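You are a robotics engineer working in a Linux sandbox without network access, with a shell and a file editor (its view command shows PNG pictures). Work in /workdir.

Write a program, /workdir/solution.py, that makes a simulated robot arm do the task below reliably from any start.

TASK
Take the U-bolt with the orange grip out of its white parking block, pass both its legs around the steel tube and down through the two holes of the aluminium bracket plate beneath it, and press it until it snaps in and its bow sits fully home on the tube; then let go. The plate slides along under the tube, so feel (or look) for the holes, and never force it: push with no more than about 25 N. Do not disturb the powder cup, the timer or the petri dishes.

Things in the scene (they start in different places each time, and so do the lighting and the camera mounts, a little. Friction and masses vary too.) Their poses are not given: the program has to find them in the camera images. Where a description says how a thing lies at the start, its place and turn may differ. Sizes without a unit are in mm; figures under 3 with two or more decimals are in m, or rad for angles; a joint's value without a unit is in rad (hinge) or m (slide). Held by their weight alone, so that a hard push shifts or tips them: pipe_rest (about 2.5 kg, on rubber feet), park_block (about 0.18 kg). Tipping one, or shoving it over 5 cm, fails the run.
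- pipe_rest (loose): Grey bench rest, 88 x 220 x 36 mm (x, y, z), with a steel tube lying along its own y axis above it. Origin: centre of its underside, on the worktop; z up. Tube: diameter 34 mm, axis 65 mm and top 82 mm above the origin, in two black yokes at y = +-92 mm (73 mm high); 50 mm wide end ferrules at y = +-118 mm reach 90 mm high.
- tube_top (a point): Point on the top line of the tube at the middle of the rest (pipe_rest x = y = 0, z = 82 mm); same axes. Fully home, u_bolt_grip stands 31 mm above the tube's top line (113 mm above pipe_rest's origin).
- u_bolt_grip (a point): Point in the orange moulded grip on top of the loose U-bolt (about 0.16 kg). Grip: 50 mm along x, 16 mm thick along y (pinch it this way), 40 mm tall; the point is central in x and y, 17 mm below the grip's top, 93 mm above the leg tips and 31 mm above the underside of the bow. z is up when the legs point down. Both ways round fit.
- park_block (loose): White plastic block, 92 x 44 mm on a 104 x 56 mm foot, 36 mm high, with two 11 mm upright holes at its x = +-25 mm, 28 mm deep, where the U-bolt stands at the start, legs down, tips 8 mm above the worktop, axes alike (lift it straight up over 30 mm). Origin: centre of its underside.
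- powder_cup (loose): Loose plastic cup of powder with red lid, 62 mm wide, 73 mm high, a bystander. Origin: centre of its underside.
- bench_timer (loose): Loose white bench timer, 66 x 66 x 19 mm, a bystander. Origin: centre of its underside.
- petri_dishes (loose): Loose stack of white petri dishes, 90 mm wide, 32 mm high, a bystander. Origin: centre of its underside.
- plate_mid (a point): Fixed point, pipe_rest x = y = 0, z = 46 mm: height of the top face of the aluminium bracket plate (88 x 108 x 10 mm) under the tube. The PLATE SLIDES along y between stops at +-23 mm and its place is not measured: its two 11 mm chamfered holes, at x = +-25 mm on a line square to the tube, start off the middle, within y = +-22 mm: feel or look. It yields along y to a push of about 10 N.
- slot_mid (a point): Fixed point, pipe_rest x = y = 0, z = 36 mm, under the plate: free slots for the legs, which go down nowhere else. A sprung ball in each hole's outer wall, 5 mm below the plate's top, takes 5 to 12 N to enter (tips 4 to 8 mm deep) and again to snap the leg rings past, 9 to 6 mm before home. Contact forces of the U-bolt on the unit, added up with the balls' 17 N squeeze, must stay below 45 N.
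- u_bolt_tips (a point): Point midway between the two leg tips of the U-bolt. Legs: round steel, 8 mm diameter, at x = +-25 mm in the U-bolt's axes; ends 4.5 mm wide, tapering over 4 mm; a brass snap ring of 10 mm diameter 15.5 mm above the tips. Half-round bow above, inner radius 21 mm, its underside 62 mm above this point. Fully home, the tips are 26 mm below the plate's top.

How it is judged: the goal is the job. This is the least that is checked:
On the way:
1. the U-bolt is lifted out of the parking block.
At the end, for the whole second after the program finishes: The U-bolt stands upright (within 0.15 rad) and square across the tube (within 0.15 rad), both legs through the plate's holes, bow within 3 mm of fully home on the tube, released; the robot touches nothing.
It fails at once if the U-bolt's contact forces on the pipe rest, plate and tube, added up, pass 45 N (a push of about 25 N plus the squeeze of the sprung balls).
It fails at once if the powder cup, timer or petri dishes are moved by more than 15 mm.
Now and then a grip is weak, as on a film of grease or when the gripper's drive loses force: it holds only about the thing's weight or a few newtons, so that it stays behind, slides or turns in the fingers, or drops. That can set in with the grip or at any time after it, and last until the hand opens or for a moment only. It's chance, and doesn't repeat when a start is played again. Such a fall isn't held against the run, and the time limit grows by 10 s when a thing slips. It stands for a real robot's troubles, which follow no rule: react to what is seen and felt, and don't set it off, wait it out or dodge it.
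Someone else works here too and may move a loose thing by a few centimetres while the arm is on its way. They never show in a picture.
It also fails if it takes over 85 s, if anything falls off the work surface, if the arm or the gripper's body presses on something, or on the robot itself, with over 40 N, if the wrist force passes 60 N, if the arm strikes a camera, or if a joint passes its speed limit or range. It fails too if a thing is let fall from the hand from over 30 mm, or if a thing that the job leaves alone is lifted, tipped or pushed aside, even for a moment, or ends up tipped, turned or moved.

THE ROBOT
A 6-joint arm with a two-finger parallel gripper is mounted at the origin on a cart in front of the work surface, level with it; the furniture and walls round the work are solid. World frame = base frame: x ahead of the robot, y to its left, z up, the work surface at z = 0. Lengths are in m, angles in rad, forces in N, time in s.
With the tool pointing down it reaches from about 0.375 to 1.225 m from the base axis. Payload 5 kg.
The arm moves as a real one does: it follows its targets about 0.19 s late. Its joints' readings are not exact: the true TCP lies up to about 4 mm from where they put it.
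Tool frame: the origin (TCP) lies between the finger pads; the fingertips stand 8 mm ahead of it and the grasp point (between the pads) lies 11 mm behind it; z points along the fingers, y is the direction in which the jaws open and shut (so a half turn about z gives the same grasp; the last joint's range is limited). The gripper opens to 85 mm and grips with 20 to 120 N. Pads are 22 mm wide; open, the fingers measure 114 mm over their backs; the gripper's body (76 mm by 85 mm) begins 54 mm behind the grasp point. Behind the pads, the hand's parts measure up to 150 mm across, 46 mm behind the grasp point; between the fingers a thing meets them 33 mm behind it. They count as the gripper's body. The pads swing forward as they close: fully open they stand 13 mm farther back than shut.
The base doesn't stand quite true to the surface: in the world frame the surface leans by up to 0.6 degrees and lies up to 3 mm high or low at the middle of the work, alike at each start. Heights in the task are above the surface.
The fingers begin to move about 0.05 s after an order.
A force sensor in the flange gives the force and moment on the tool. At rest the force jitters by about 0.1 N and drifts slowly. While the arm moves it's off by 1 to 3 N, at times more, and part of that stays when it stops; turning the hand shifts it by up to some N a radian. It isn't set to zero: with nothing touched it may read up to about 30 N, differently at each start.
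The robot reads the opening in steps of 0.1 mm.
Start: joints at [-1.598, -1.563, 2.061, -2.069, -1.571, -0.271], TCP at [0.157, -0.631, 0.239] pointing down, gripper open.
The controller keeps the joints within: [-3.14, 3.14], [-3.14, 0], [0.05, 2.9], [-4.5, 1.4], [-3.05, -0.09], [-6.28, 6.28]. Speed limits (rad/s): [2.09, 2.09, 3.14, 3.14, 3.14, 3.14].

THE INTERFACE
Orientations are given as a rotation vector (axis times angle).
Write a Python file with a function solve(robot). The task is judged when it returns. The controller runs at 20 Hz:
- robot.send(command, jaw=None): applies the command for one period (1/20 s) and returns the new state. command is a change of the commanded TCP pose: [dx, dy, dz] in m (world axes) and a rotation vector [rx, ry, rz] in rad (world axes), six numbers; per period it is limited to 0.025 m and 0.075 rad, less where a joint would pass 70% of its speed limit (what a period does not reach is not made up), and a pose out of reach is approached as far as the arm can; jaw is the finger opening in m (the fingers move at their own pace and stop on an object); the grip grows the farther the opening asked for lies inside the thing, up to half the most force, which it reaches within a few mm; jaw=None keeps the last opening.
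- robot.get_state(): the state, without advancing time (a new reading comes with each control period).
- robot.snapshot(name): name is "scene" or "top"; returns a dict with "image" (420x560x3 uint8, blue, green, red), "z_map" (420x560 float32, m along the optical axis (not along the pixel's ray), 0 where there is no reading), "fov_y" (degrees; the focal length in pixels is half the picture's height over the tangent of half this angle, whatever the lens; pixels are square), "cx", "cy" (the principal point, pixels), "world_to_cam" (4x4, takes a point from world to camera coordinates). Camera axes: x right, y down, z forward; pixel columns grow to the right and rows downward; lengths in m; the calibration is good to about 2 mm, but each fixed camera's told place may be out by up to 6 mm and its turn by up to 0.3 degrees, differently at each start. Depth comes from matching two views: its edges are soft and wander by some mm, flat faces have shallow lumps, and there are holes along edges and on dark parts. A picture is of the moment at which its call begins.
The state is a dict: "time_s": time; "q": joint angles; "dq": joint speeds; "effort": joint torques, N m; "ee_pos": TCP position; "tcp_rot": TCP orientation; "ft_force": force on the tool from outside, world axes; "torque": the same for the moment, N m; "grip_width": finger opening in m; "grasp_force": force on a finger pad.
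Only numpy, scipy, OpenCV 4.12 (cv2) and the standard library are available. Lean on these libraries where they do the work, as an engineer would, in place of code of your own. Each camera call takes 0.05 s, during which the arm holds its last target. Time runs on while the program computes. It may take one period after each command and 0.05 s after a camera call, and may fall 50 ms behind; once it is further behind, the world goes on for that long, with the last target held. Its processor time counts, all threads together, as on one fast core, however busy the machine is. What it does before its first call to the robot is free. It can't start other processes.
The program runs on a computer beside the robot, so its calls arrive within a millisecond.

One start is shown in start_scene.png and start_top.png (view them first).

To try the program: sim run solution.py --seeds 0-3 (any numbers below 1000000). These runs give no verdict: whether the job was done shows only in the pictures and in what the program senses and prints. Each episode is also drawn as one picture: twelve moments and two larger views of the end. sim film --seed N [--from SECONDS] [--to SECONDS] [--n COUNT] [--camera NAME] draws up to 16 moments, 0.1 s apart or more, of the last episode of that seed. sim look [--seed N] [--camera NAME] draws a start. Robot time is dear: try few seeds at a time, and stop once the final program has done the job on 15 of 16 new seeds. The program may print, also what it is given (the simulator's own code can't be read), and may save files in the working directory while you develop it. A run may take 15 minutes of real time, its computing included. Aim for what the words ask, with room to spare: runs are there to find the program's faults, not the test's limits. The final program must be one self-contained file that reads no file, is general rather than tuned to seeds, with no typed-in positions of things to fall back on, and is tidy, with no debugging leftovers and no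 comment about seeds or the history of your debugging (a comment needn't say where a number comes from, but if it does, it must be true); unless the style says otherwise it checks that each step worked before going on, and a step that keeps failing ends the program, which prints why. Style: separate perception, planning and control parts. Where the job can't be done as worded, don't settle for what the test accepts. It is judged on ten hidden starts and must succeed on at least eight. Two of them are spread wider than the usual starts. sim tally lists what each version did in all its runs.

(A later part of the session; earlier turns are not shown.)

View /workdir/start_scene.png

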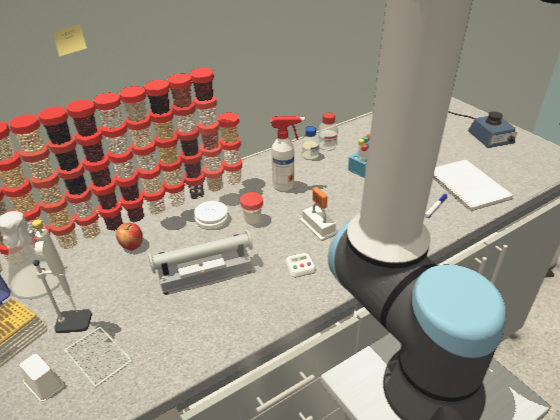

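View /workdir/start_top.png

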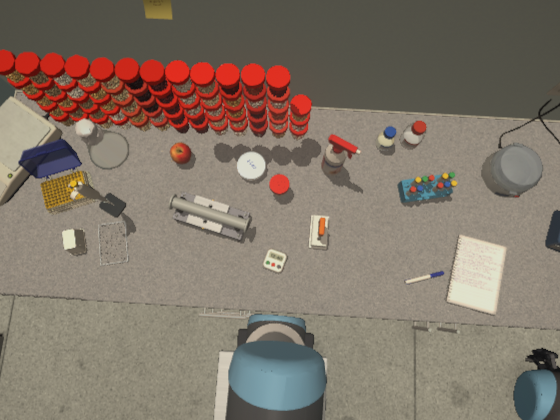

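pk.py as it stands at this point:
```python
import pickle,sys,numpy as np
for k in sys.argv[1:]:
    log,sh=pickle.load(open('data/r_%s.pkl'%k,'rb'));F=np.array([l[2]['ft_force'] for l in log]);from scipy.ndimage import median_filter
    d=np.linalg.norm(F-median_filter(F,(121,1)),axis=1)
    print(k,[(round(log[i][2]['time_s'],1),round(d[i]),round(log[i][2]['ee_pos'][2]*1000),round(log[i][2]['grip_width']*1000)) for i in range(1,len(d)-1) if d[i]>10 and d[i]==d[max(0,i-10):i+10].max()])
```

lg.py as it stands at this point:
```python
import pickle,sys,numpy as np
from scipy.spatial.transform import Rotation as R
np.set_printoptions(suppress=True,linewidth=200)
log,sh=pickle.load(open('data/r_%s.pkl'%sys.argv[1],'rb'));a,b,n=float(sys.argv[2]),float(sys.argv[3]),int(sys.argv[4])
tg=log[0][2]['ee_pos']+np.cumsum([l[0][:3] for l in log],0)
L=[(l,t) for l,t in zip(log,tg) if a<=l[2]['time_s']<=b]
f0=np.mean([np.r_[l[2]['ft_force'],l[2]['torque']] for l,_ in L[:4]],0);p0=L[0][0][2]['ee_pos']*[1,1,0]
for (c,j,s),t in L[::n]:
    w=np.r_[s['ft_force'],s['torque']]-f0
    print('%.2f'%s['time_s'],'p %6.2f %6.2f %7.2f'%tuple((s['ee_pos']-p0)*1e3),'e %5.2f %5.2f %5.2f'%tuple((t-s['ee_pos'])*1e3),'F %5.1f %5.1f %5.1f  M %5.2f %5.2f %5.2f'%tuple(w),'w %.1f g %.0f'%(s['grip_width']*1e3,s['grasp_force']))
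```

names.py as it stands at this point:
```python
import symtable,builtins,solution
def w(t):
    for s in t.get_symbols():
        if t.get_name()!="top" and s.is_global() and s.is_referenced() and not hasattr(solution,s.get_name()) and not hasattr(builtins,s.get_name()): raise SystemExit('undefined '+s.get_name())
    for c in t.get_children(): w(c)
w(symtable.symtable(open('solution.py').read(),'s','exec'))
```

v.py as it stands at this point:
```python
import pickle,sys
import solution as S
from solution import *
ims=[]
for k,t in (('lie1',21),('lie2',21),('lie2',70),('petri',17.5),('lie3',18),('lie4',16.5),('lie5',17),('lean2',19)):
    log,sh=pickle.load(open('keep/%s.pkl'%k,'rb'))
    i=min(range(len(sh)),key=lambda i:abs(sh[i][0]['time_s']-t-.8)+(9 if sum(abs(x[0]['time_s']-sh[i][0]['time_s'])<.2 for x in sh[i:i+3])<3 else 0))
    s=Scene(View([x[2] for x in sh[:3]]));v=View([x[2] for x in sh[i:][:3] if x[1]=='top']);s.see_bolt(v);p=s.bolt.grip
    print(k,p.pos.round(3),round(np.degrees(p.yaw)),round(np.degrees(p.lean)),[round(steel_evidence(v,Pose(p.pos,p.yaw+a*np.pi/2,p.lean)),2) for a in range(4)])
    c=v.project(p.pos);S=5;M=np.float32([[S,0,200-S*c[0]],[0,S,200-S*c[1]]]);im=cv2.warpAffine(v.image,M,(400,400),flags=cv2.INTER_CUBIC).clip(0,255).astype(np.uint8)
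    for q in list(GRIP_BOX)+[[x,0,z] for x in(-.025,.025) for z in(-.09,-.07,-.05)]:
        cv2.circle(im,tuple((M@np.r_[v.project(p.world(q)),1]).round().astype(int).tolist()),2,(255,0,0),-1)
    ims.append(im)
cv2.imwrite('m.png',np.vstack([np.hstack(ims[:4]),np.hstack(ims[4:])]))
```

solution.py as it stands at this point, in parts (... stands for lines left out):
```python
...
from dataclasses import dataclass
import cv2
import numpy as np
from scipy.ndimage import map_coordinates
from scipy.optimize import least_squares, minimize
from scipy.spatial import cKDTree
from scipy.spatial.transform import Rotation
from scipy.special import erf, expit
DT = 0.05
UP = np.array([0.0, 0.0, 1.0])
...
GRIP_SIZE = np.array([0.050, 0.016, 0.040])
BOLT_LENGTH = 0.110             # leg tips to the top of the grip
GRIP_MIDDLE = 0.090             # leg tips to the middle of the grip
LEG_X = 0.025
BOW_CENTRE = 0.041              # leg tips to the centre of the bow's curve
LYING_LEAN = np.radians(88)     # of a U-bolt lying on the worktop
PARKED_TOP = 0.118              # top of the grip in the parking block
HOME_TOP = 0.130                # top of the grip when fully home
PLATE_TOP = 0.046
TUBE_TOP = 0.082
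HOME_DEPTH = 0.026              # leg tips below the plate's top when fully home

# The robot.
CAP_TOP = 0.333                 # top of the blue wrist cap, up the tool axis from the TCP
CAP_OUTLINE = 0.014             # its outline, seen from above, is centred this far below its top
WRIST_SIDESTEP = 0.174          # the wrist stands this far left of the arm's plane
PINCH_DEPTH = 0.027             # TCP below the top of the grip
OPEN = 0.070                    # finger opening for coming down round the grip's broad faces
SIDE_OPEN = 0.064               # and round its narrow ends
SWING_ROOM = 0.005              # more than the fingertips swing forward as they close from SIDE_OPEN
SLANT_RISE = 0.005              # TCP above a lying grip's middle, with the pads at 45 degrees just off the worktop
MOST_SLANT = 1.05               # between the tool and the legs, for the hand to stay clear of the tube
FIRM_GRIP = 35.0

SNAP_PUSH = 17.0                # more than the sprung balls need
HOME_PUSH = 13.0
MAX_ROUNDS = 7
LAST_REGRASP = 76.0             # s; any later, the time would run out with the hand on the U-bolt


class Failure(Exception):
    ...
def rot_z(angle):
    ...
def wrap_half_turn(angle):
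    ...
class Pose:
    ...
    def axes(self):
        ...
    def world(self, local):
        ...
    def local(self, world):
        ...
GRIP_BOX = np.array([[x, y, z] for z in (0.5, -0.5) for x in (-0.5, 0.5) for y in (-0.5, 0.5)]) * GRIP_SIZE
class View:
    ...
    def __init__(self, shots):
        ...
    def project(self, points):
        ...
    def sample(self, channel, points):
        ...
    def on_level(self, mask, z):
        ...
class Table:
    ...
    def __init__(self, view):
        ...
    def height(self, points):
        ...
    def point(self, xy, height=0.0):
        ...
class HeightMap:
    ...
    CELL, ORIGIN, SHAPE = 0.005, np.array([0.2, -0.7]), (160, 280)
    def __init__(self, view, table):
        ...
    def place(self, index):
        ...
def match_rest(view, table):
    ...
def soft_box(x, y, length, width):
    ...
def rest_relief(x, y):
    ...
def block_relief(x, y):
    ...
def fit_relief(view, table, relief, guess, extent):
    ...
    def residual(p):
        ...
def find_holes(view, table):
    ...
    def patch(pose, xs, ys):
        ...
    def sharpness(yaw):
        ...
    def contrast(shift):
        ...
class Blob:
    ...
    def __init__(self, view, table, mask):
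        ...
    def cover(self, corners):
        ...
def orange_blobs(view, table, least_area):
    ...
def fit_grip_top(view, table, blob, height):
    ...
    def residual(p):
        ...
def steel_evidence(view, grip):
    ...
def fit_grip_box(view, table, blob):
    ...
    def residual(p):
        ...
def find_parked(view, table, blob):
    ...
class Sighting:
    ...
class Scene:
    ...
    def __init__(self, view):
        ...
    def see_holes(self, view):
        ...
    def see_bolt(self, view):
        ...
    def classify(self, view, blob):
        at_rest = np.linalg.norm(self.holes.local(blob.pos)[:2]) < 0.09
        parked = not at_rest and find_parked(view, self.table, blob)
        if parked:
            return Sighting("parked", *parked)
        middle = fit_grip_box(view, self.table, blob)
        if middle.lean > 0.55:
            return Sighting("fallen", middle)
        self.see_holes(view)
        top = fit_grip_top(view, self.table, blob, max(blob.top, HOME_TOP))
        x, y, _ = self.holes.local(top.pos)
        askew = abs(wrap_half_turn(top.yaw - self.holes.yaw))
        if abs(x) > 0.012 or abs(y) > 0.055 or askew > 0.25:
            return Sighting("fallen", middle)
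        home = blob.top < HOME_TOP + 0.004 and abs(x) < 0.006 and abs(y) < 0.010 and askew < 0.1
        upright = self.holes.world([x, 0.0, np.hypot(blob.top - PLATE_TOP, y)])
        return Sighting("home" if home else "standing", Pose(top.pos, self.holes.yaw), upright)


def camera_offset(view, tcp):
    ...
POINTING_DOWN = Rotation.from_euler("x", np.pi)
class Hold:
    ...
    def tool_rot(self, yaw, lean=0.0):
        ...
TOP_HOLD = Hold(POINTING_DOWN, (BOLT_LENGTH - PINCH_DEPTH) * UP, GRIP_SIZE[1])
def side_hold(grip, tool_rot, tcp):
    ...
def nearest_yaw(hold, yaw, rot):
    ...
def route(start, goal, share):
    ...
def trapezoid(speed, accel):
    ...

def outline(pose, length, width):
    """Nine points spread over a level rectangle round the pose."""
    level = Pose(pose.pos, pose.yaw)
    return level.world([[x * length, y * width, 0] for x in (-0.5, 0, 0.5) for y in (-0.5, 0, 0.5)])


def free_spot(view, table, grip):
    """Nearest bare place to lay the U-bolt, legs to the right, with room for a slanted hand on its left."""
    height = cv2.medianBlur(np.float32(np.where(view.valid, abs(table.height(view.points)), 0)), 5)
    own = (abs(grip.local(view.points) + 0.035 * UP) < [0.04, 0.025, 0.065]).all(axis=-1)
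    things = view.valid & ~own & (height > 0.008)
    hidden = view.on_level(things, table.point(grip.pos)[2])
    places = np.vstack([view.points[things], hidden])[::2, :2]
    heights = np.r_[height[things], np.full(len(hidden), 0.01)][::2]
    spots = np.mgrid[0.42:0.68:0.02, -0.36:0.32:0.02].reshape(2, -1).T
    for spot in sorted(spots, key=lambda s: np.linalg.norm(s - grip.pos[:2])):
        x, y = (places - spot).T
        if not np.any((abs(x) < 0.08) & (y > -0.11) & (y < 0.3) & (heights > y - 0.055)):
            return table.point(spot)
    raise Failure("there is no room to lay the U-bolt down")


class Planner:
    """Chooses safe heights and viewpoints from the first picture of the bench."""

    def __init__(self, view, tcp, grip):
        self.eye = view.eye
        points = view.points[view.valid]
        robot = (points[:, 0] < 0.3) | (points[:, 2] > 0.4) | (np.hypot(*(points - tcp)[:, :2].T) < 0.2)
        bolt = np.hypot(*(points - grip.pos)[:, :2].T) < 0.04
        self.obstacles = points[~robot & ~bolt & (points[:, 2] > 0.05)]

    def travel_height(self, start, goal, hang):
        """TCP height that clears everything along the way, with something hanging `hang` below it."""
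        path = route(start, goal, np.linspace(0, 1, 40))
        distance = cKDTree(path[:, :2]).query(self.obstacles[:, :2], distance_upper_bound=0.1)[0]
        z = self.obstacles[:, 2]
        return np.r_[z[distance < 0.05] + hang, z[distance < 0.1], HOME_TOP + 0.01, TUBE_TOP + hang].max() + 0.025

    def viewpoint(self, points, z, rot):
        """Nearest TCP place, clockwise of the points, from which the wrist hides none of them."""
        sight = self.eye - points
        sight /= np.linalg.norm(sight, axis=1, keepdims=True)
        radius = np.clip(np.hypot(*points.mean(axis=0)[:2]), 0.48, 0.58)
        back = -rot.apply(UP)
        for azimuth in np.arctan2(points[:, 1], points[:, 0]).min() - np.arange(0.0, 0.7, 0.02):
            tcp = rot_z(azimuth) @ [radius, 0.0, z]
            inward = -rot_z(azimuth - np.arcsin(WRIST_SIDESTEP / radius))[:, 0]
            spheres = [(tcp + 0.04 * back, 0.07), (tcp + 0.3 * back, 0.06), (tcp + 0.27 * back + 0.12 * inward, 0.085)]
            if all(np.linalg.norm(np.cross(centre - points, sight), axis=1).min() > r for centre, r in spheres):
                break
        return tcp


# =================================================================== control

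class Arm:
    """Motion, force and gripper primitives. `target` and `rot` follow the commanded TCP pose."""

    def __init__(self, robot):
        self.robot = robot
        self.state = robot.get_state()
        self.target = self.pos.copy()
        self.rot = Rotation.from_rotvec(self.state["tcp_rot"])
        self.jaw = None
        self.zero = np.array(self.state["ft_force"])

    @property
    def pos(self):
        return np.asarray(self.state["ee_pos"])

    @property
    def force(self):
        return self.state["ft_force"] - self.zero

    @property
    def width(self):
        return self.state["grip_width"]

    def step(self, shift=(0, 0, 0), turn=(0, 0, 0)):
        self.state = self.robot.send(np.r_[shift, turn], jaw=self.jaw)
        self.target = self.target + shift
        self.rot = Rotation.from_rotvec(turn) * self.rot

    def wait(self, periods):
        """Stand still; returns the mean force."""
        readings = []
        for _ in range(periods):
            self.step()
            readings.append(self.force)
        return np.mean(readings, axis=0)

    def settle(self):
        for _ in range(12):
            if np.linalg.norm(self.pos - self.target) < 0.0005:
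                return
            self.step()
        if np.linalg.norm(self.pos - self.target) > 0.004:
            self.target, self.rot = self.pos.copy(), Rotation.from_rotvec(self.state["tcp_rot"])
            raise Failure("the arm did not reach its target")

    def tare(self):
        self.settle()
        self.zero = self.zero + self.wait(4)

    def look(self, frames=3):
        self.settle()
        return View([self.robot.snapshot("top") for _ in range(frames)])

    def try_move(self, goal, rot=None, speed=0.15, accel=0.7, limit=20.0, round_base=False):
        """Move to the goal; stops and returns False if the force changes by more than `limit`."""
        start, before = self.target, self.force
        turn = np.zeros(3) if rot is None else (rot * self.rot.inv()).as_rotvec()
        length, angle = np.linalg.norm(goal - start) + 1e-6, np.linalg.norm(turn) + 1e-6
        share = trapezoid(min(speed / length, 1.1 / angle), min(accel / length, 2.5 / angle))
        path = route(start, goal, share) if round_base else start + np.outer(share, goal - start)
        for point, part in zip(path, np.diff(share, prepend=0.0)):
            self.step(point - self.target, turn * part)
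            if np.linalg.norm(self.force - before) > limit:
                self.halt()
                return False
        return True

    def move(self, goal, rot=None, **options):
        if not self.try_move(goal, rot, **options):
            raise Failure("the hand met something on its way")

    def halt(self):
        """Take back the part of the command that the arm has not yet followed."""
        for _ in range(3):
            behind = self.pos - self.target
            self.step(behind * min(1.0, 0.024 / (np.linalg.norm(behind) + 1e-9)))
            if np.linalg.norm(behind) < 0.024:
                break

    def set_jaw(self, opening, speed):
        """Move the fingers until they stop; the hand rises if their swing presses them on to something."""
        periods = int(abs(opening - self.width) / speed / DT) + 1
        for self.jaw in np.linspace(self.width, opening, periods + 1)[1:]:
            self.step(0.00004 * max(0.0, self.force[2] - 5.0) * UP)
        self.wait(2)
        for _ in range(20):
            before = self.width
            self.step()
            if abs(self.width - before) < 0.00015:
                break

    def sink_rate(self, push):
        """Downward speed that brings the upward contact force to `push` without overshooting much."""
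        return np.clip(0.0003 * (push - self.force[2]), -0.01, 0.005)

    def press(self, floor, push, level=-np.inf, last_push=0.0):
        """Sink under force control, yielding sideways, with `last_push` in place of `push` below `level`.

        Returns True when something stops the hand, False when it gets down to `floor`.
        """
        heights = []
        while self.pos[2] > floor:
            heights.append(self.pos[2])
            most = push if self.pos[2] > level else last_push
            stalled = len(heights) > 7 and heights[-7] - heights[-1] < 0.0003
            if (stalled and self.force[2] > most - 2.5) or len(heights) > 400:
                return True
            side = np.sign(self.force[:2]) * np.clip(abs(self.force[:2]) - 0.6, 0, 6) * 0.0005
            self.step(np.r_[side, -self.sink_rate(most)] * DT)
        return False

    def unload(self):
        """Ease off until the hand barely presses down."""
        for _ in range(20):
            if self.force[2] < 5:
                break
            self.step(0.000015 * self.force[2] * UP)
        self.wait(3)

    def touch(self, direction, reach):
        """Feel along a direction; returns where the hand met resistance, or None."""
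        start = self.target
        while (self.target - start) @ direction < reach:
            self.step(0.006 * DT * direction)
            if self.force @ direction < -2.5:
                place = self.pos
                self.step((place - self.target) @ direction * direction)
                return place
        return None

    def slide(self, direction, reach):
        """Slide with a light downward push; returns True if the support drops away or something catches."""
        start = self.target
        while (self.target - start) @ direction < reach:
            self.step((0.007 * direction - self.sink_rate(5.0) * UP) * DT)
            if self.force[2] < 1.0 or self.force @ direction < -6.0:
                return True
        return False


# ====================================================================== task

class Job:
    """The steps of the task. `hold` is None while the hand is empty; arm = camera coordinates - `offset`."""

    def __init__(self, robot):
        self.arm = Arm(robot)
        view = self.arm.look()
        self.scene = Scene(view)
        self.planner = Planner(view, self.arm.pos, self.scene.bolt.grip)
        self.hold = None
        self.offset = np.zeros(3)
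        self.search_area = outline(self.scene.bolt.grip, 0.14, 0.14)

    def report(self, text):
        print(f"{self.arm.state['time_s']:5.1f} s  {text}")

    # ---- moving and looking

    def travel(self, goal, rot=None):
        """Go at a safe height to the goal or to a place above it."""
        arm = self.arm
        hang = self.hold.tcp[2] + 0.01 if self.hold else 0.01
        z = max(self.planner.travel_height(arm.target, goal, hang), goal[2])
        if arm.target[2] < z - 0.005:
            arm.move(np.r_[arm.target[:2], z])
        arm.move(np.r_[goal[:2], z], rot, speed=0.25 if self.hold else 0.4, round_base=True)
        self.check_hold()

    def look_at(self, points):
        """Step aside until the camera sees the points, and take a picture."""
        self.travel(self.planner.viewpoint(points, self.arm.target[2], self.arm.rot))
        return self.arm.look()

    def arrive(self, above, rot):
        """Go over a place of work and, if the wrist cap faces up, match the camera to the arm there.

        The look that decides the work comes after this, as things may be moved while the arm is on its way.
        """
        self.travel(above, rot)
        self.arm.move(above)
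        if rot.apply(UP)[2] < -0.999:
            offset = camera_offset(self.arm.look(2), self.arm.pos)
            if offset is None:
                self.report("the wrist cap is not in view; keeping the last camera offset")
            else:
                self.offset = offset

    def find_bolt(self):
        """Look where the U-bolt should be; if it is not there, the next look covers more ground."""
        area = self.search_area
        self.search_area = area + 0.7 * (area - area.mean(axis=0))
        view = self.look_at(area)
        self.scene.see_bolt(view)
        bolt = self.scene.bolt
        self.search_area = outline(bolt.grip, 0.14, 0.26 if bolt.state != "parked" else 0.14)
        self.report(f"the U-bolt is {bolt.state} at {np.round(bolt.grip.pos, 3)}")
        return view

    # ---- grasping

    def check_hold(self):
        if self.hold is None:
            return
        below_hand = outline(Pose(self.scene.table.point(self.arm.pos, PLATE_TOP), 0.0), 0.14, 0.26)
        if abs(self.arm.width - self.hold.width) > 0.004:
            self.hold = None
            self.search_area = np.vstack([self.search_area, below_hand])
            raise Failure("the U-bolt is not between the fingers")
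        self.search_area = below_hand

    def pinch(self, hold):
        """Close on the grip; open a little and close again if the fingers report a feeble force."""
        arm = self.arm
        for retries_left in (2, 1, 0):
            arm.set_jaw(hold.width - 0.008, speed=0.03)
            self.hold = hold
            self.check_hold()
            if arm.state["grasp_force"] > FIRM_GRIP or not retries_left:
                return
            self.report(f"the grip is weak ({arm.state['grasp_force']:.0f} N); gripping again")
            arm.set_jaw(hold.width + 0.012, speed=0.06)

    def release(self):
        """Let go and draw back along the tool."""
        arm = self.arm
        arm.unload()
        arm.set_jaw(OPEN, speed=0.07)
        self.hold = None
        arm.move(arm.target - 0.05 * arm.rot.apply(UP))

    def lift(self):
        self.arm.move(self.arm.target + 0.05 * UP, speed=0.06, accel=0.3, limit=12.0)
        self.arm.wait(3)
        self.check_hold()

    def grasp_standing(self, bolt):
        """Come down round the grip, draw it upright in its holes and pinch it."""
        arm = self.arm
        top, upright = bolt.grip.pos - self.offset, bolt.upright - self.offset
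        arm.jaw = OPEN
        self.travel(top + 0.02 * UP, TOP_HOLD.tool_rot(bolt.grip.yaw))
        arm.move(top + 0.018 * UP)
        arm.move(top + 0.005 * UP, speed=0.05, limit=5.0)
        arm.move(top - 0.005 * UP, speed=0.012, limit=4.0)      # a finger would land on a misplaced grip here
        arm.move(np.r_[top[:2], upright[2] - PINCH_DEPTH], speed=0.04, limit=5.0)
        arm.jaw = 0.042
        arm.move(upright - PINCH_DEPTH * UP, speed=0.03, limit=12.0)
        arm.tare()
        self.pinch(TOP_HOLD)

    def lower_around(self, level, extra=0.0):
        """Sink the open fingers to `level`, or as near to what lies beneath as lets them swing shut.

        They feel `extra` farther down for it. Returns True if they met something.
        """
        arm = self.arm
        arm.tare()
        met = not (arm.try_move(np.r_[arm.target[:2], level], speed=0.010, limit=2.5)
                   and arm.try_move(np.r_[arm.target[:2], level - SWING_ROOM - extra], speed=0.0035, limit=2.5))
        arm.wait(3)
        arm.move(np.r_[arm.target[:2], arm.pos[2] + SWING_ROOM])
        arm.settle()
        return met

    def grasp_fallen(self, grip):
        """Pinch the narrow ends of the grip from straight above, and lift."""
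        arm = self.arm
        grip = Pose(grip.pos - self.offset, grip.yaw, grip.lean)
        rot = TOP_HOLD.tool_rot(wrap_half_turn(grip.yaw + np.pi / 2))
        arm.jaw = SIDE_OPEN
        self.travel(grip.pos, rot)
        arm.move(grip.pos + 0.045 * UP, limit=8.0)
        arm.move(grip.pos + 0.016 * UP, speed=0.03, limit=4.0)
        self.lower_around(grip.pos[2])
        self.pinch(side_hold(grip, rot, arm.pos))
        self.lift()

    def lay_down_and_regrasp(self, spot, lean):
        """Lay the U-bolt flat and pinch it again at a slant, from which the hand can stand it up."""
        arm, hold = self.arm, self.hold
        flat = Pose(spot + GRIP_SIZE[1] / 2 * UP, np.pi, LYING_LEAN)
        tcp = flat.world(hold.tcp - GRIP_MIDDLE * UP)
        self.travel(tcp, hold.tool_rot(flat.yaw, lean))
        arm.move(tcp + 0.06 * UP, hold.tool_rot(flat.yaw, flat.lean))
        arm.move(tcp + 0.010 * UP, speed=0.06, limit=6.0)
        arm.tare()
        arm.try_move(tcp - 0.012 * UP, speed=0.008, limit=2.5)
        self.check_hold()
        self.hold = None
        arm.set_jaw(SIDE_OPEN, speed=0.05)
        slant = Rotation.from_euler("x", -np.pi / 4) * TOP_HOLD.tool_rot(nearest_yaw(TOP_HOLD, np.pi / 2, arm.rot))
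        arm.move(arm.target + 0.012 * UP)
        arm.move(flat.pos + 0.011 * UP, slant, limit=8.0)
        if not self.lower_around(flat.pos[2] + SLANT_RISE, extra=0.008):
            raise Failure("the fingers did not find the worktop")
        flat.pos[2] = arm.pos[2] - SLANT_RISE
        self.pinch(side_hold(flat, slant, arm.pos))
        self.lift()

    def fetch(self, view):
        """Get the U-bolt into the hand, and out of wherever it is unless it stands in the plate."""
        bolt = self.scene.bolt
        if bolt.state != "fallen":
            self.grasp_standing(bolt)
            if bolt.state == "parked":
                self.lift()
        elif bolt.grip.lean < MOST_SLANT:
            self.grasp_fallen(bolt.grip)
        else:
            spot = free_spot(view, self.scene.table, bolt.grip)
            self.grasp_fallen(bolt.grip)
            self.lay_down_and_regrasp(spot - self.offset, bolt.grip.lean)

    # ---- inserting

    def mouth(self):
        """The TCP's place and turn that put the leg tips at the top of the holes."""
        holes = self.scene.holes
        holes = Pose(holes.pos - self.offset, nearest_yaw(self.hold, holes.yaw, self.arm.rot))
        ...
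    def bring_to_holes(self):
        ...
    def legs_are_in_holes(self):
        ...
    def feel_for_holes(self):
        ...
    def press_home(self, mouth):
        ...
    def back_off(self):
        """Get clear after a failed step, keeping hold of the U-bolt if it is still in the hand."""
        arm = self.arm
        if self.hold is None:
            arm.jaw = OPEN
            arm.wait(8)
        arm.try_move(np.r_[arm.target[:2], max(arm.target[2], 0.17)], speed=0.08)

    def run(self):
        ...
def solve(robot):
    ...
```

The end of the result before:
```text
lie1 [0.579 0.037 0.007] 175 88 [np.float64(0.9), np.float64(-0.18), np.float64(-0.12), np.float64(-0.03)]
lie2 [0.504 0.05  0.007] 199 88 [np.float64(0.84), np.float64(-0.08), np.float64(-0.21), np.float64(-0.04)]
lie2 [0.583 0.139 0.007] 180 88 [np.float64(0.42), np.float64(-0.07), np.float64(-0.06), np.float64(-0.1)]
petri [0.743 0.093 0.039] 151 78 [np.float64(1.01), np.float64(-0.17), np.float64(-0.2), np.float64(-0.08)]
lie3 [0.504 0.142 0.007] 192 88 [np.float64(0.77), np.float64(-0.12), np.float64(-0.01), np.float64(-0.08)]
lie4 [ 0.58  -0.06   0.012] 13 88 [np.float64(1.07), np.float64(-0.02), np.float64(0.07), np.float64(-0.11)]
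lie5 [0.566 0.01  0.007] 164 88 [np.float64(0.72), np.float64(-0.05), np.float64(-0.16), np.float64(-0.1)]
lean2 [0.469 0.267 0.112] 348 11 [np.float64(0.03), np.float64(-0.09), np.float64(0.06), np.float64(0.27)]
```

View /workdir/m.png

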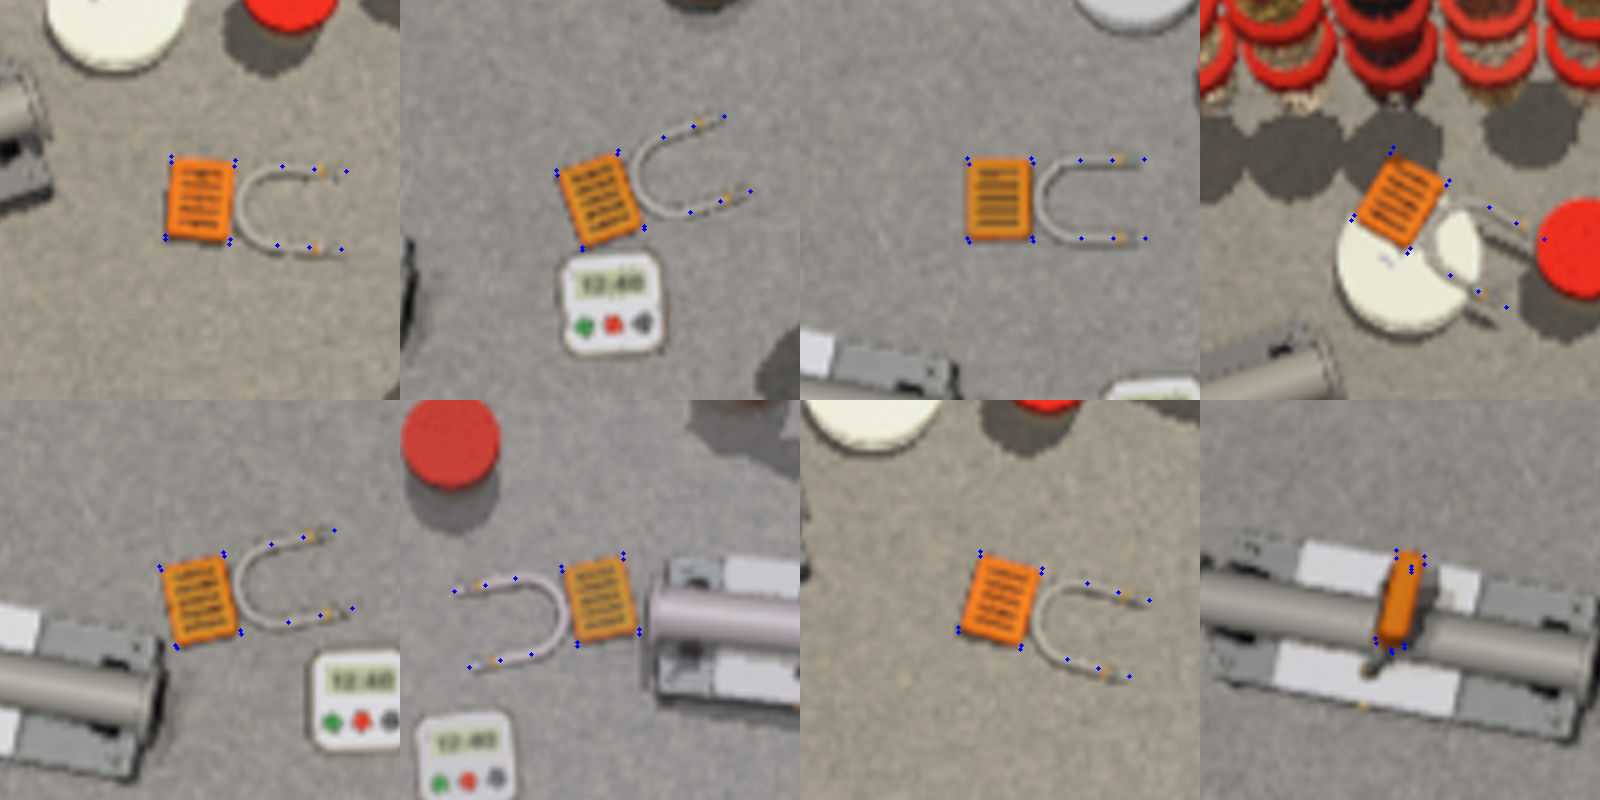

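```bash
cd /workdir; cat > faults.json <<'E'
{"55152":{"drop":"p[1]>0.0"},
 "78435":{"drop":"p[1]<-0.2 and p[2]>0.15"},
 "34049":{"drop":"p[1]<0.1","dur":0.08,"w":0.0175},
 "58362":{"drop":"c[2]>0.002","dur":1.5}}
E
sim run dev.py --seeds 0,2,4,7 | grep -v drawn;python3 pk.py 78435 34049 58362 55152
```

```text
seed 0: ran (63.73 s, 4.72 s of it while the program computed)
  peaks (forces smoothed over 0.04 s; joint_speed as a share of its limit): {'wrist_N': 33.33, 'joint_speed': 0.43}
  printed:
    key 78435 {'drop': 'p[1]<-0.2 and p[2]>0.15'}
          [blob 105 px top 0.1167 parked]
      5.9 s  the U-bolt is parked at [0.556 0.153 0.12 ]
    INJECT drop at 15.22 [ 0.575 -0.209  0.207]
     17.5 s  failed: the U-bolt is not between the fingers
          [blob 120 px top 0.0476 fallen]
     19.3 s  the U-bolt is fallen at [ 0.676 -0.328  0.028]
     23.7 s  failed: the hand met something on its way
          [blob 120 px top 0.0478 fallen]
     27.2 s  the U-bolt is fallen at [ 0.676 -0.328  0.028]
     31.0 s  failed: the hand met something on its way
          [blob 120 px top 0.0472 fallen]
     34.6 s  the U-bolt is fallen at [ 0.677 -0.329  0.028]
     38.3 s  failed: the hand met something on its way
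          [blob 119 px top 0.0480 fallen]
     41.8 s  the U-bolt is fallen at [ 0.676 -0.328  0.029]
     45.6 s  failed: the hand met something on its way
          [blob 119 px top 0.0482 fallen]
     49.2 s  the U-bolt is fallen at [ 0.676 -0.328  0.029]
     53.0 s  failed: the hand met something on its way
          [blob 119 px top 0.0479 fallen]
     56.5 s  the U-bolt is fallen at [ 0.676 -0.328  0.029]
     60.2 s  failed: the hand met something on its way
    Stopped: out of tries or time before the U-bolt was seen to be home
seed 2: ran (68.38 s, 1.72 s of it while the program computed)
  peaks (forces smoothed over 0.04 s; joint_speed as a share of its limit): {'wrist_N': 15.92, 'joint_speed': 0.54}; upsets: ['pipe_rest was moved 19 mm at 19.3 s']
  printed:
    key 34049 {'drop': 'p[1]<0.1', 'dur': 0.08, 'w': 0.0175}
          [blob 140 px top 0.1176 parked]
      6.1 s  the U-bolt is parked at [0.659 0.277 0.122]
    INJECT drop at 14.88 [0.631 0.089 0.209]
     16.2 s  failed: the U-bolt is not between the fingers
          [blob 198 px top 0.0202 fallen]
     18.1 s  the U-bolt is fallen at [ 0.627 -0.065  0.011]
     48.4 s  the holes are at [ 0.606 -0.231  0.049]
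     62.9 s  pressed 23.0 mm deep with 16.2 N
          [blob 96 px top 0.1303 home]
     66.1 s  the U-bolt is home at [ 0.605 -0.226  0.133]
     66.1 s  done; it leans 0.06 rad
seed 4: ran (51.23 s, 1.52 s of it while the program computed)
  peaks (forces smoothed over 0.04 s; joint_speed as a share of its limit): {'wrist_N': 14.33, 'joint_speed': 0.46}
  printed:
    key 58362 {'drop': 'c[2]>0.002', 'dur': 1.5}
          [blob 120 px top 0.1175 parked]
      6.4 s  the U-bolt is parked at [0.588 0.308 0.11 ]
    INJECT drop at 12.28 [0.595 0.312 0.09 ]
     16.0 s  failed: the U-bolt is not between the fingers
          [blob 154 px top 0.1146 parked]
     18.0 s  the U-bolt is parked at [0.595 0.327 0.11 ]
     31.1 s  the holes are at [ 0.531 -0.087  0.038]
     45.2 s  pressed 25.9 mm deep with 15.1 N
          [blob 98 px top 0.1314 home]
     49.0 s  the U-bolt is home at [ 0.528 -0.094  0.124]
     49.0 s  done; it leans 0.09 rad
seed 7: ran (63.36 s, 1.66 s of it while the program computed)
  peaks (forces smoothed over 0.04 s; joint_speed as a share of its limit): {'wrist_N': 47.35, 'joint_speed': 0.44}
  printed:
    key 55152 {'drop': 'p[1]>0.0'}
          [blob 131 px top 0.1167 parked]
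      5.0 s  the U-bolt is parked at [ 0.571 -0.26   0.116]
    INJECT drop at 13.89 [0.516 0.01  0.207]
     15.0 s  failed: the U-bolt is not between the fingers
          [blob 207 px top 0.0192 fallen]
     18.0 s  the U-bolt is fallen at [0.522 0.163 0.007]
     22.2 s  failed: the hand met something on its way
          [blob 207 px top 0.0182 fallen]
     26.1 s  the U-bolt is fallen at [0.522 0.163 0.007]
     29.7 s  failed: the hand met something on its way
          [blob 207 px top 0.0183 fallen]
     33.6 s  the U-bolt is fallen at [0.522 0.163 0.007]
     37.2 s  failed: the hand met something on its way
          [blob 207 px top 0.0180 fallen]
     41.1 s  the U-bolt is fallen at [0.522 0.163 0.007]
     44.7 s  failed: the hand met something on its way
          [blob 207 px top 0.0182 fallen]
     48.6 s  the U-bolt is fallen at [0.522 0.163 0.007]
     52.2 s  failed: the hand met something on its way
          [blob 207 px top 0.0177 fallen]
     56.1 s  the U-bolt is fallen at [0.522 0.163 0.007]
     59.6 s  failed: the hand met something on its way
    Stopped: out of tries or time before the U-bolt was seen to be home
4 run
78435 [(23.7, 34, 50, 64), (31.0, 35, 50, 64), (38.3, 30, 50, 64), (45.6, 31, 50, 64), (53.0, 26, 50, 64), (60.2, 30, 50, 64)]
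34049 [(25.4, 16, 4, 64), (36.5, 18, 9, 49), (40.8, 11, 9, 64), (56.6, 13, 137, 49), (62.8, 15, 112, 49)]
58362 [(45.2, 14, 102, 15)]
55152 [(22.3, 51, 32, 64), (29.8, 50, 32, 64), (37.2, 49, 32, 64), (44.7, 49, 32, 64), (52.2, 49, 32, 64), (59.7, 49, 32, 64)]
```

```bash
cd /workdir; cp data/r_55152.pkl keep/lie6.pkl; cp data/r_78435.pkl keep/odd.pkl; cp data/r_58362.pkl keep/stay.pkl; cp data/r_34049.pkl keep/lie7.pkl; sed -i "s/^for k,t in .*/for k,t in (('lie6',17),('odd',18.5),('stay',17),('stay',48.2))*2:/" v.py; python3 v.py; python3 lg.py 58362 11 16.2 3
```

View /workdir/m.png

```text
lie6 [0.522 0.163 0.007] 167 88 [np.float64(0.85), np.float64(-0.09), np.float64(-0.16), np.float64(-0.22)]
odd [ 0.676 -0.328  0.028] 303 21 [np.float64(0.13), np.float64(-0.26), np.float64(-0.12), np.float64(-0.22)]
stay [0.595 0.327 0.11 ] -19 0 [np.float64(-0.05), np.float64(-0.09), np.float64(-0.05), np.float64(-0.09)]
stay [ 0.528 -0.094  0.124] -17 0 [np.float64(-0.17), np.float64(-0.29), np.float64(-0.17), np.float64(-0.29)]
lie6 [0.522 0.163 0.007] 167 88 [np.float64(0.85), np.float64(-0.09), np.float64(-0.16), np.float64(-0.22)]
odd [ 0.676 -0.328  0.028] 303 21 [np.float64(0.13), np.float64(-0.26), np.float64(-0.12), np.float64(-0.22)]
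stay [0.595 0.327 0.11 ] -19 0 [np.float64(-0.05), np.float64(-0.09), np.float64(-0.05), np.float64(-0.09)]
stay [ 0.528 -0.094  0.124] -17 0 [np.float64(-0.17), np.float64(-0.29), np.float64(-0.17), np.float64(-0.29)]
11.03 p   0.00   0.00   90.29 e -0.00 -0.01  0.01 F  -0.0  -0.0  -0.0  M  0.00  0.00 -0.01 w 37.6 g 0
11.18 p   0.01   0.00   90.28 e -0.02 -0.01  0.01 F   0.2  -0.1  -0.0  M -0.00  0.01 -0.01 w 33.2 g 0
11.33 p   0.00   0.00   90.28 e -0.00 -0.02  0.02 F   0.1  -0.1  -0.0  M -0.00 -0.01 -0.00 w 28.7 g 0
11.48 p   0.01  -0.00   90.29 e -0.01 -0.01  0.01 F   0.1   0.2  -0.1  M -0.00  0.01 -0.00 w 24.3 g 0
11.63 p   0.02   0.01   90.29 e -0.02 -0.02 -0.00 F  -0.2   0.0  -0.1  M  0.01  0.01 -0.01 w 19.9 g 0
11.78 p   0.02   0.01   90.29 e -0.03 -0.03  0.00 F   0.1   0.2   0.1  M  0.11 -0.02 -0.00 w 15.8 g 19
11.93 p   0.06   0.02   90.35 e -0.06 -0.03 -0.05 F  -0.4   0.1   1.1  M  0.02  0.11 -0.01 w 15.4 g 58
12.08 p   0.06   0.02   90.35 e -0.06 -0.03 -0.05 F  -0.2   0.0   1.0  M  0.03  0.12 -0.01 w 15.4 g 58
12.23 p   0.04   0.02   90.38 e -0.05 -0.04  1.38 F  -0.0   0.3   0.1  M  0.08  0.03 -0.01 w 15.4 g 58
12.38 p  -0.14  -0.03   92.01 e  0.14  0.02  7.10 F   0.3  -0.1   0.3  M -0.00  0.01 -0.00 w 17.9 g 0
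12.53 p  -0.02  -0.01   98.16 e  0.02 -0.00  9.78 F   0.4  -0.4  -0.6  M  0.01 -0.02 -0.00 w 18.0 g 0
12.68 p   0.02   0.00  106.36 e -0.03 -0.02 10.40 F   0.9  -0.0  -0.4  M  0.00 -0.02  0.00 w 18.0 g 0
12.83 p   0.04   0.01  115.06 e -0.04 -0.02 10.52 F   0.8  -0.1  -0.8  M -0.01 -0.03 -0.00 w 18.0 g 0
12.98 p   0.07   0.01  123.88 e -0.07 -0.03 10.53 F   0.6  -0.2   0.2  M -0.01 -0.01  0.01 w 18.0 g 0
13.13 p   0.08   0.01  132.44 e -0.08 -0.03  7.49 F   0.3  -0.1  -0.4  M  0.02 -0.00 -0.01 w 18.0 g 0
13.28 p   0.12   0.03  138.12 e -0.12 -0.04  2.17 F   0.5   0.5   0.4  M  0.00 -0.02  0.02 w 18.0 g 0
13.43 p   0.03   0.01  139.92 e -0.03 -0.02  3.56 F   0.4   0.6  -0.5  M  0.02 -0.02 -0.01 w 18.0 g 0
13.58 p  -0.13  -0.05  144.11 e  0.12  0.04 15.79 F   0.2   0.4  -1.1  M  0.01 -0.02 -0.00 w 18.0 g 0
13.73 p  -0.04  -0.02  157.77 e  0.04  0.01 22.64 F   0.3  -0.1  -0.7  M -0.00 -0.02 -0.01 w 18.0 g 0
13.88 p   0.15   0.03  176.61 e -0.15 -0.05 20.21 F   0.1   0.2  -0.5  M  0.01 -0.00  0.00 w 12.1 g 0
14.03 p   0.30   0.08  192.28 e -0.43 -0.95  7.74 F   0.1  -0.1   0.9  M  0.01 -0.01  0.00 w 8.0 g 0
14.18 p  -0.10  -1.92  198.37 e -1.95 -11.80  1.64 F   0.4   0.8  -0.0  M  0.11 -0.03  0.00 w 8.0 g 0
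14.33 p  -1.88 -13.57  199.72 e -4.38 -28.42  0.30 F  -0.1   0.9  -0.5  M  0.14 -0.03 -0.01 w 8.0 g 0
14.48 p  -5.45 -38.87  200.03 e -6.28 -39.83 -0.01 F   0.8   0.5   0.9  M  0.10 -0.04 -0.00 w 8.0 g 0
14.63 p -10.30 -72.69  200.14 e -6.91 -42.72 -0.12 F   0.4   0.6   0.3  M  0.03 -0.02 -0.00 w 8.0 g 0
14.78 p -15.59 -108.82  200.16 e -7.09 -43.32 -0.14 F   0.2  -0.6  -0.5  M  0.00 -0.01  0.01 w 8.0 g 0
14.93 p -21.02 -145.41  200.15 e -7.14 -43.44 -0.13 F   0.0   0.1  -0.5  M -0.00 -0.02 -0.01 w 8.0 g 0
15.08 p -26.49 -182.08  200.12 e -7.14 -43.48 -0.10 F   0.0   0.1  -0.9  M  0.00 -0.02  0.00 w 8.0 g 0
15.23 p -31.94 -218.78  200.11 e -7.17 -43.49 -0.09 F   0.7  -0.4  -0.3  M  0.01 -0.03  0.01 w 8.0 g 0
15.38 p -37.41 -255.45  200.10 e -7.18 -43.53 -0.08 F   0.9   0.6  -0.1  M  0.02 -0.01 -0.01 w 8.0 g 0
15.53 p -42.89 -292.12  200.05 e -7.17 -43.59 -0.03 F   0.5  -0.3  -0.4  M  0.01 -0.03 -0.00 w 8.0 g 0
15.68 p -48.33 -328.79  200.05 e -7.04 -42.52 -0.03 F   0.0  -0.3   0.3  M -0.02 -0.00 -0.00 w 8.0 g 0
15.83 p -53.56 -363.23  200.04 e -5.26 -31.21 -0.02 F  -0.5  -0.3  -0.3  M -0.10  0.02 -0.01 w 8.0 g 0
15.98 p -57.45 -387.68  200.03 e -2.52 -14.48 -0.01 F  -0.2  -1.1  -0.8  M -0.13 -0.01  0.01 w 8.0 g 0
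16.13 p -59.31 -398.63  200.01 e -0.66 -3.53  0.01 F   0.0  -0.5  -0.3  M -0.07 -0.00 -0.01 w 21.3 g 0
```

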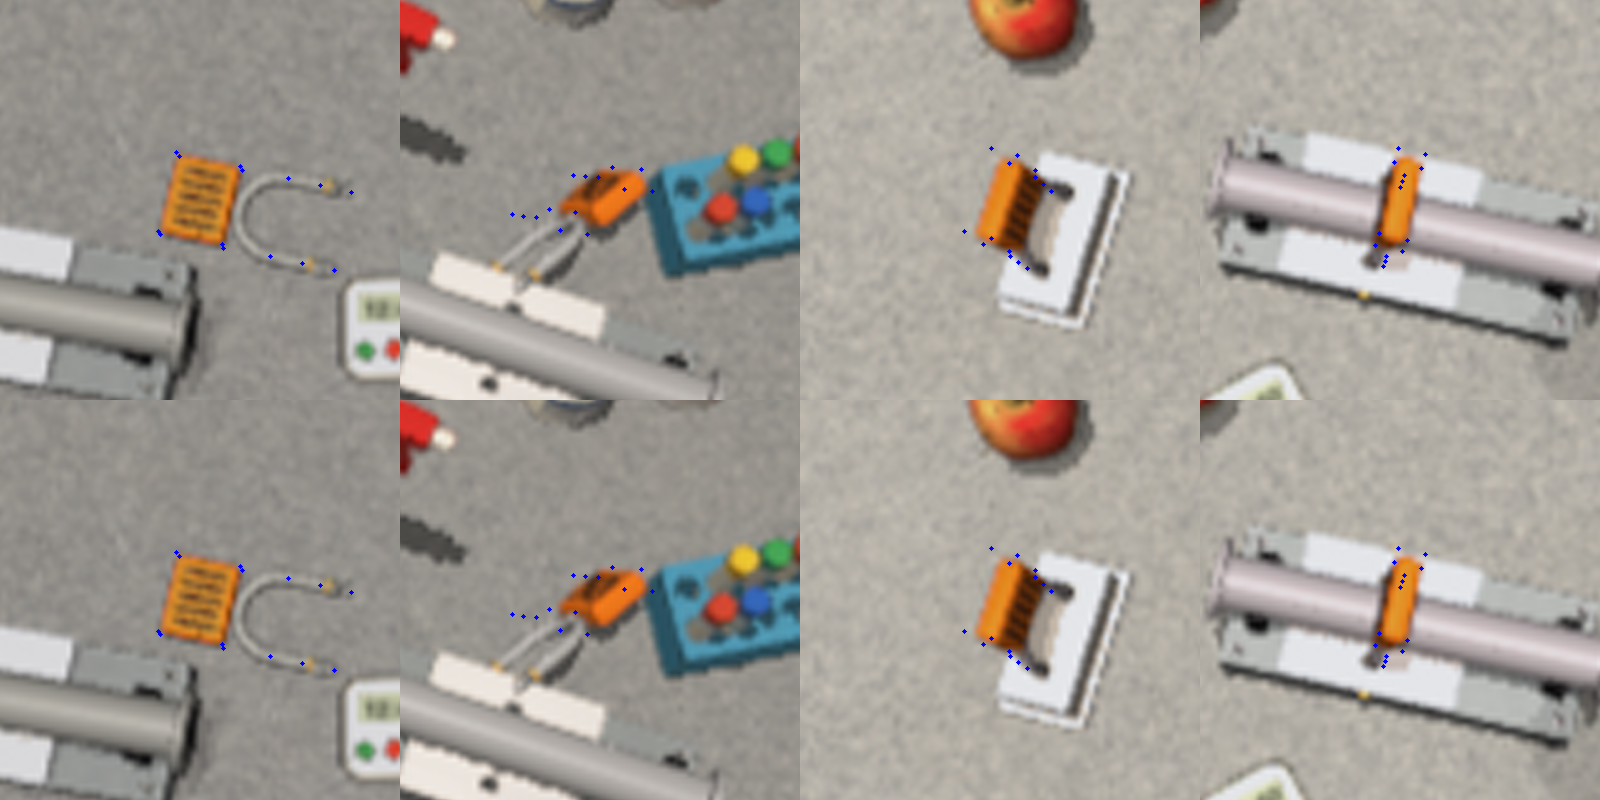

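```bash
cd /workdir; python3 - <<'E'
s=open('solution.py').read()
def rp(a,b):
    global s
    assert s.count(a)==1,(s.count(a),a)
    s=s.replace(a,b)
a=s.index('def free_spot');b=s.index('class Planner')
s=s[:a]+'''class Surroundings:
    """Everything that a view shows standing on the worktop, other than the fallen U-bolt."""

    def __init__(self, view, table, grip):
        self.table, self.grip = table, grip
        height = cv2.medianBlur(np.float32(np.where(view.valid, abs(table.height(view.points)), 0)), 5)
        local = grip.local(view.points)
        own = (abs(local + 0.035 * UP) < [0.032, 0.015, 0.062]).all(axis=-1)
        things = view.valid & ~own & (height > 0.009)
        self.points, self.heights = view.points[things], height[things]
        self.hidden = view.on_level(things, table.point(grip.pos)[2])

    def leave_room_for_fingers(self):
        """Whether the hand can come straight down round the grip's narrow ends."""
        x, y, z = abs(Pose(self.grip.pos, self.grip.yaw).local(self.points)).T
        above = self.points[:, 2] > self.grip.pos[2]
        fingers = (x > 0.033) & (x < 0.052) & (y < 0.016) & (z > 0.004)
        knuckles = (x < 0.075) & (y < 0.022) & (z > 0.04)
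        body = (x < 0.05) & (y < 0.045) & (z > 0.06)
        return np.sum(above & (fingers | knuckles | body) & (z < 0.15)) < 4

    def way_out(self):
        """Level direction in which a drag takes the U-bolt farthest from its neighbours."""
        low = cKDTree(self.points[(self.heights > 0.013) & (self.heights < 0.15), :2])
        parts = self.grip.world([[x, 0, z] for x in (-LEG_X, LEG_X) for z in (0.02, -0.02, -0.055, -GRIP_MIDDLE)])

        def room(direction):
            gaps = low.query((parts + DRAG * direction)[:, :2])[0].clip(0, 0.05)
            return gaps.min() + gaps.mean()

        return max((rot_z(a)[:, 0] for a in np.arange(16) * np.pi / 8), key=room)

    def free_spot(self):
        """Nearest bare place to lay the U-bolt, legs to the right, with room for a slanted hand on its left."""
        places = np.vstack([self.points, self.hidden])[::2, :2]
        heights = np.r_[self.heights, np.full(len(self.hidden), 0.01)][::2]
        spots = np.mgrid[0.42:0.68:0.02, -0.36:0.32:0.02].reshape(2, -1).T
        for spot in sorted(spots, key=lambda s: np.linalg.norm(s - self.grip.pos[:2])):
            x, y = (places - spot).T
            if not np.any((abs(x) < 0.08) & (y > -0.11) & (y < 0.3) & (heights > y - 0.055)):
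                return self.table.point(spot)
        raise Failure("there is no room to lay the U-bolt down")


'''+s[b:]
rp("FIRM_GRIP = 35.0\n","FIRM_GRIP = 35.0\nDRAG = 0.04                     # how far a fallen U-bolt is dragged from its neighbours\n")
rp('''        periods = int(abs(opening - self.width) / speed / DT) + 1
        for self.jaw in np.linspace(self.width, opening, periods + 1)[1:]:
''','''        periods = int(abs(opening - self.jaw) / speed / DT) + 1
        for self.jaw in np.linspace(self.jaw, opening, periods + 1)[1:]:
''')
rp("        self.jaw = None\n","        self.jaw = min(self.width, 0.085)\n")
rp("    def slide(self, direction, reach):","    def slide(self, direction, reach, speed=0.007):")
rp("self.step((0.007 * direction","self.step((speed * direction")
rp("        arm.set_jaw(OPEN, speed=0.07)\n","        arm.set_jaw(arm.width + 0.002, speed=0.02)\n        arm.set_jaw(OPEN, speed=0.1)\n")
a=s.index('    def fetch(self');b=s.index('    # ---- inserting')
s=s[:a]+'''    def drag(self, grip, direction):
        """Draw a fallen U-bolt along the worktop with the shut fingertips on its grip."""
        arm = self.arm
        top = np.r_[grip.pos[:2], grip.world(GRIP_BOX)[:, 2].max() + FINGERTIPS] - self.offset
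        arm.jaw = 0.0
        self.travel(top, TOP_HOLD.tool_rot(wrap_half_turn(np.arctan2(direction[1], direction[0]))))
        arm.move(top + 0.035 * UP, limit=8.0)
        arm.tare()
        arm.try_move(top - 0.012 * UP, speed=0.010, limit=2.5)
        arm.slide(direction, DRAG, speed=0.02)

    def fetch_fallen(self, view):
        """Pick up a fallen U-bolt in a hold from which it can be stood up, or first drag it clear."""
        grip = self.scene.bolt.grip
        around = Surroundings(view, self.scene.table, grip)
        if self.fumbled or not around.leave_room_for_fingers():
            self.fumbled = False
            self.drag(grip, around.way_out())
            raise Failure("no room to pinch the U-bolt; dragged it aside")
        spot = around.free_spot() if grip.lean > MOST_SLANT else None
        self.fumbled = True
        self.grasp_fallen(grip)
        self.fumbled = False
        if spot is not None:
            self.lay_down_and_regrasp(spot - self.offset, grip.lean)

    def fetch(self, view):
        """Get the U-bolt into the hand, and out of wherever it is unless it stands in the plate."""
        bolt = self.scene.bolt
        if bolt.state == "fallen":
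            self.fetch_fallen(view)
        else:
            self.grasp_standing(bolt)
            if bolt.state == "parked":
                self.lift()

'''+s[b:]
rp("        self.offset = np.zeros(3)\n        self.search_area","        self.fumbled = False\n        self.offset = np.zeros(3)\n        self.search_area")
rp("PINCH_DEPTH = 0.027 ","FINGERTIPS = 0.008              # ahead of the TCP, when shut\nPINCH_DEPTH = 0.027 ")
rp("abs(y) < 0.010 and askew","abs(y) < 0.009 and askew")
rp('''        if self.hold is None:
            arm.jaw = OPEN
            arm.wait(8)
''','''        if self.hold is None and arm.jaw > 0:
            arm.jaw = OPEN
            arm.wait(8)
''')
rp("arm.move(grip.pos + 0.016 * UP, speed=0.03, limit=4.0)","arm.move(grip.pos + 0.016 * UP, speed=0.02, limit=3.0)")
open('solution.py','w').write(s)
v=open('v.py').read()
import re
v=re.sub(r"for k,t in .*","for k,t in (('lie1',21),('lie2',21),('lie6',17),('odd',18.5),('petri',17.5),('lie3',18),('lie4',16.5),('lean2',19)):",v,1)
v=v.replace("    c=v.project(p.pos)","    a=Surroundings(v,s.table,p);print('    room',a.leave_room_for_fingers(),a.way_out().round(1),a.free_spot().round(2))\n    c=v.project(p.pos)")
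open('v.py','w').write(v)
E
python3 names.py && python3 v.py
```

```text
lie1 [0.579 0.037 0.007] 175 88 [np.float64(0.9), np.float64(-0.18), np.float64(-0.12), np.float64(-0.03)]
    room True [-0.9  0.4  0. ] [ 0.58  0.   -0.  ]
lie2 [0.504 0.05  0.007] 199 88 [np.float64(0.84), np.float64(-0.08), np.float64(-0.21), np.float64(-0.04)]
    room False [0.7 0.7 0. ] [ 0.58  0.14 -0.  ]
lie6 [0.522 0.163 0.007] 167 88 [np.float64(0.85), np.float64(-0.09), np.float64(-0.16), np.float64(-0.22)]
    room False [1. 0. 0.] [ 0.58  0.16 -0.  ]
odd [ 0.676 -0.328  0.028] 303 21 [np.float64(0.13), np.float64(-0.26), np.float64(-0.12), np.float64(-0.22)]
    room False [0.7 0.7 0. ] [ 0.42 -0.22  0.  ]
petri [0.743 0.093 0.039] 151 78 [np.float64(1.01), np.float64(-0.17), np.float64(-0.2), np.float64(-0.08)]
    room True [0.7 0.7 0. ] [ 0.58  0.   -0.  ]
lie3 [0.504 0.142 0.007] 192 88 [np.float64(0.77), np.float64(-0.12), np.float64(-0.01), np.float64(-0.08)]
    room True [1. 0. 0.] [ 0.58  0.14 -0.  ]
lie4 [ 0.58  -0.06   0.012] 13 88 [np.float64(1.07), np.float64(-0.02), np.float64(0.07), np.float64(-0.11)]
    room False [0. 1. 0.] [ 0.42 -0.08  0.  ]
lean2 [0.469 0.267 0.112] 348 11 [np.float64(0.03), np.float64(-0.09), np.float64(0.06), np.float64(0.27)]
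    room True [1. 0. 0.] [ 0.6  0.2 -0. ]
<stdin>:114: DeprecationWarning: 'count' is passed as positional argument
```

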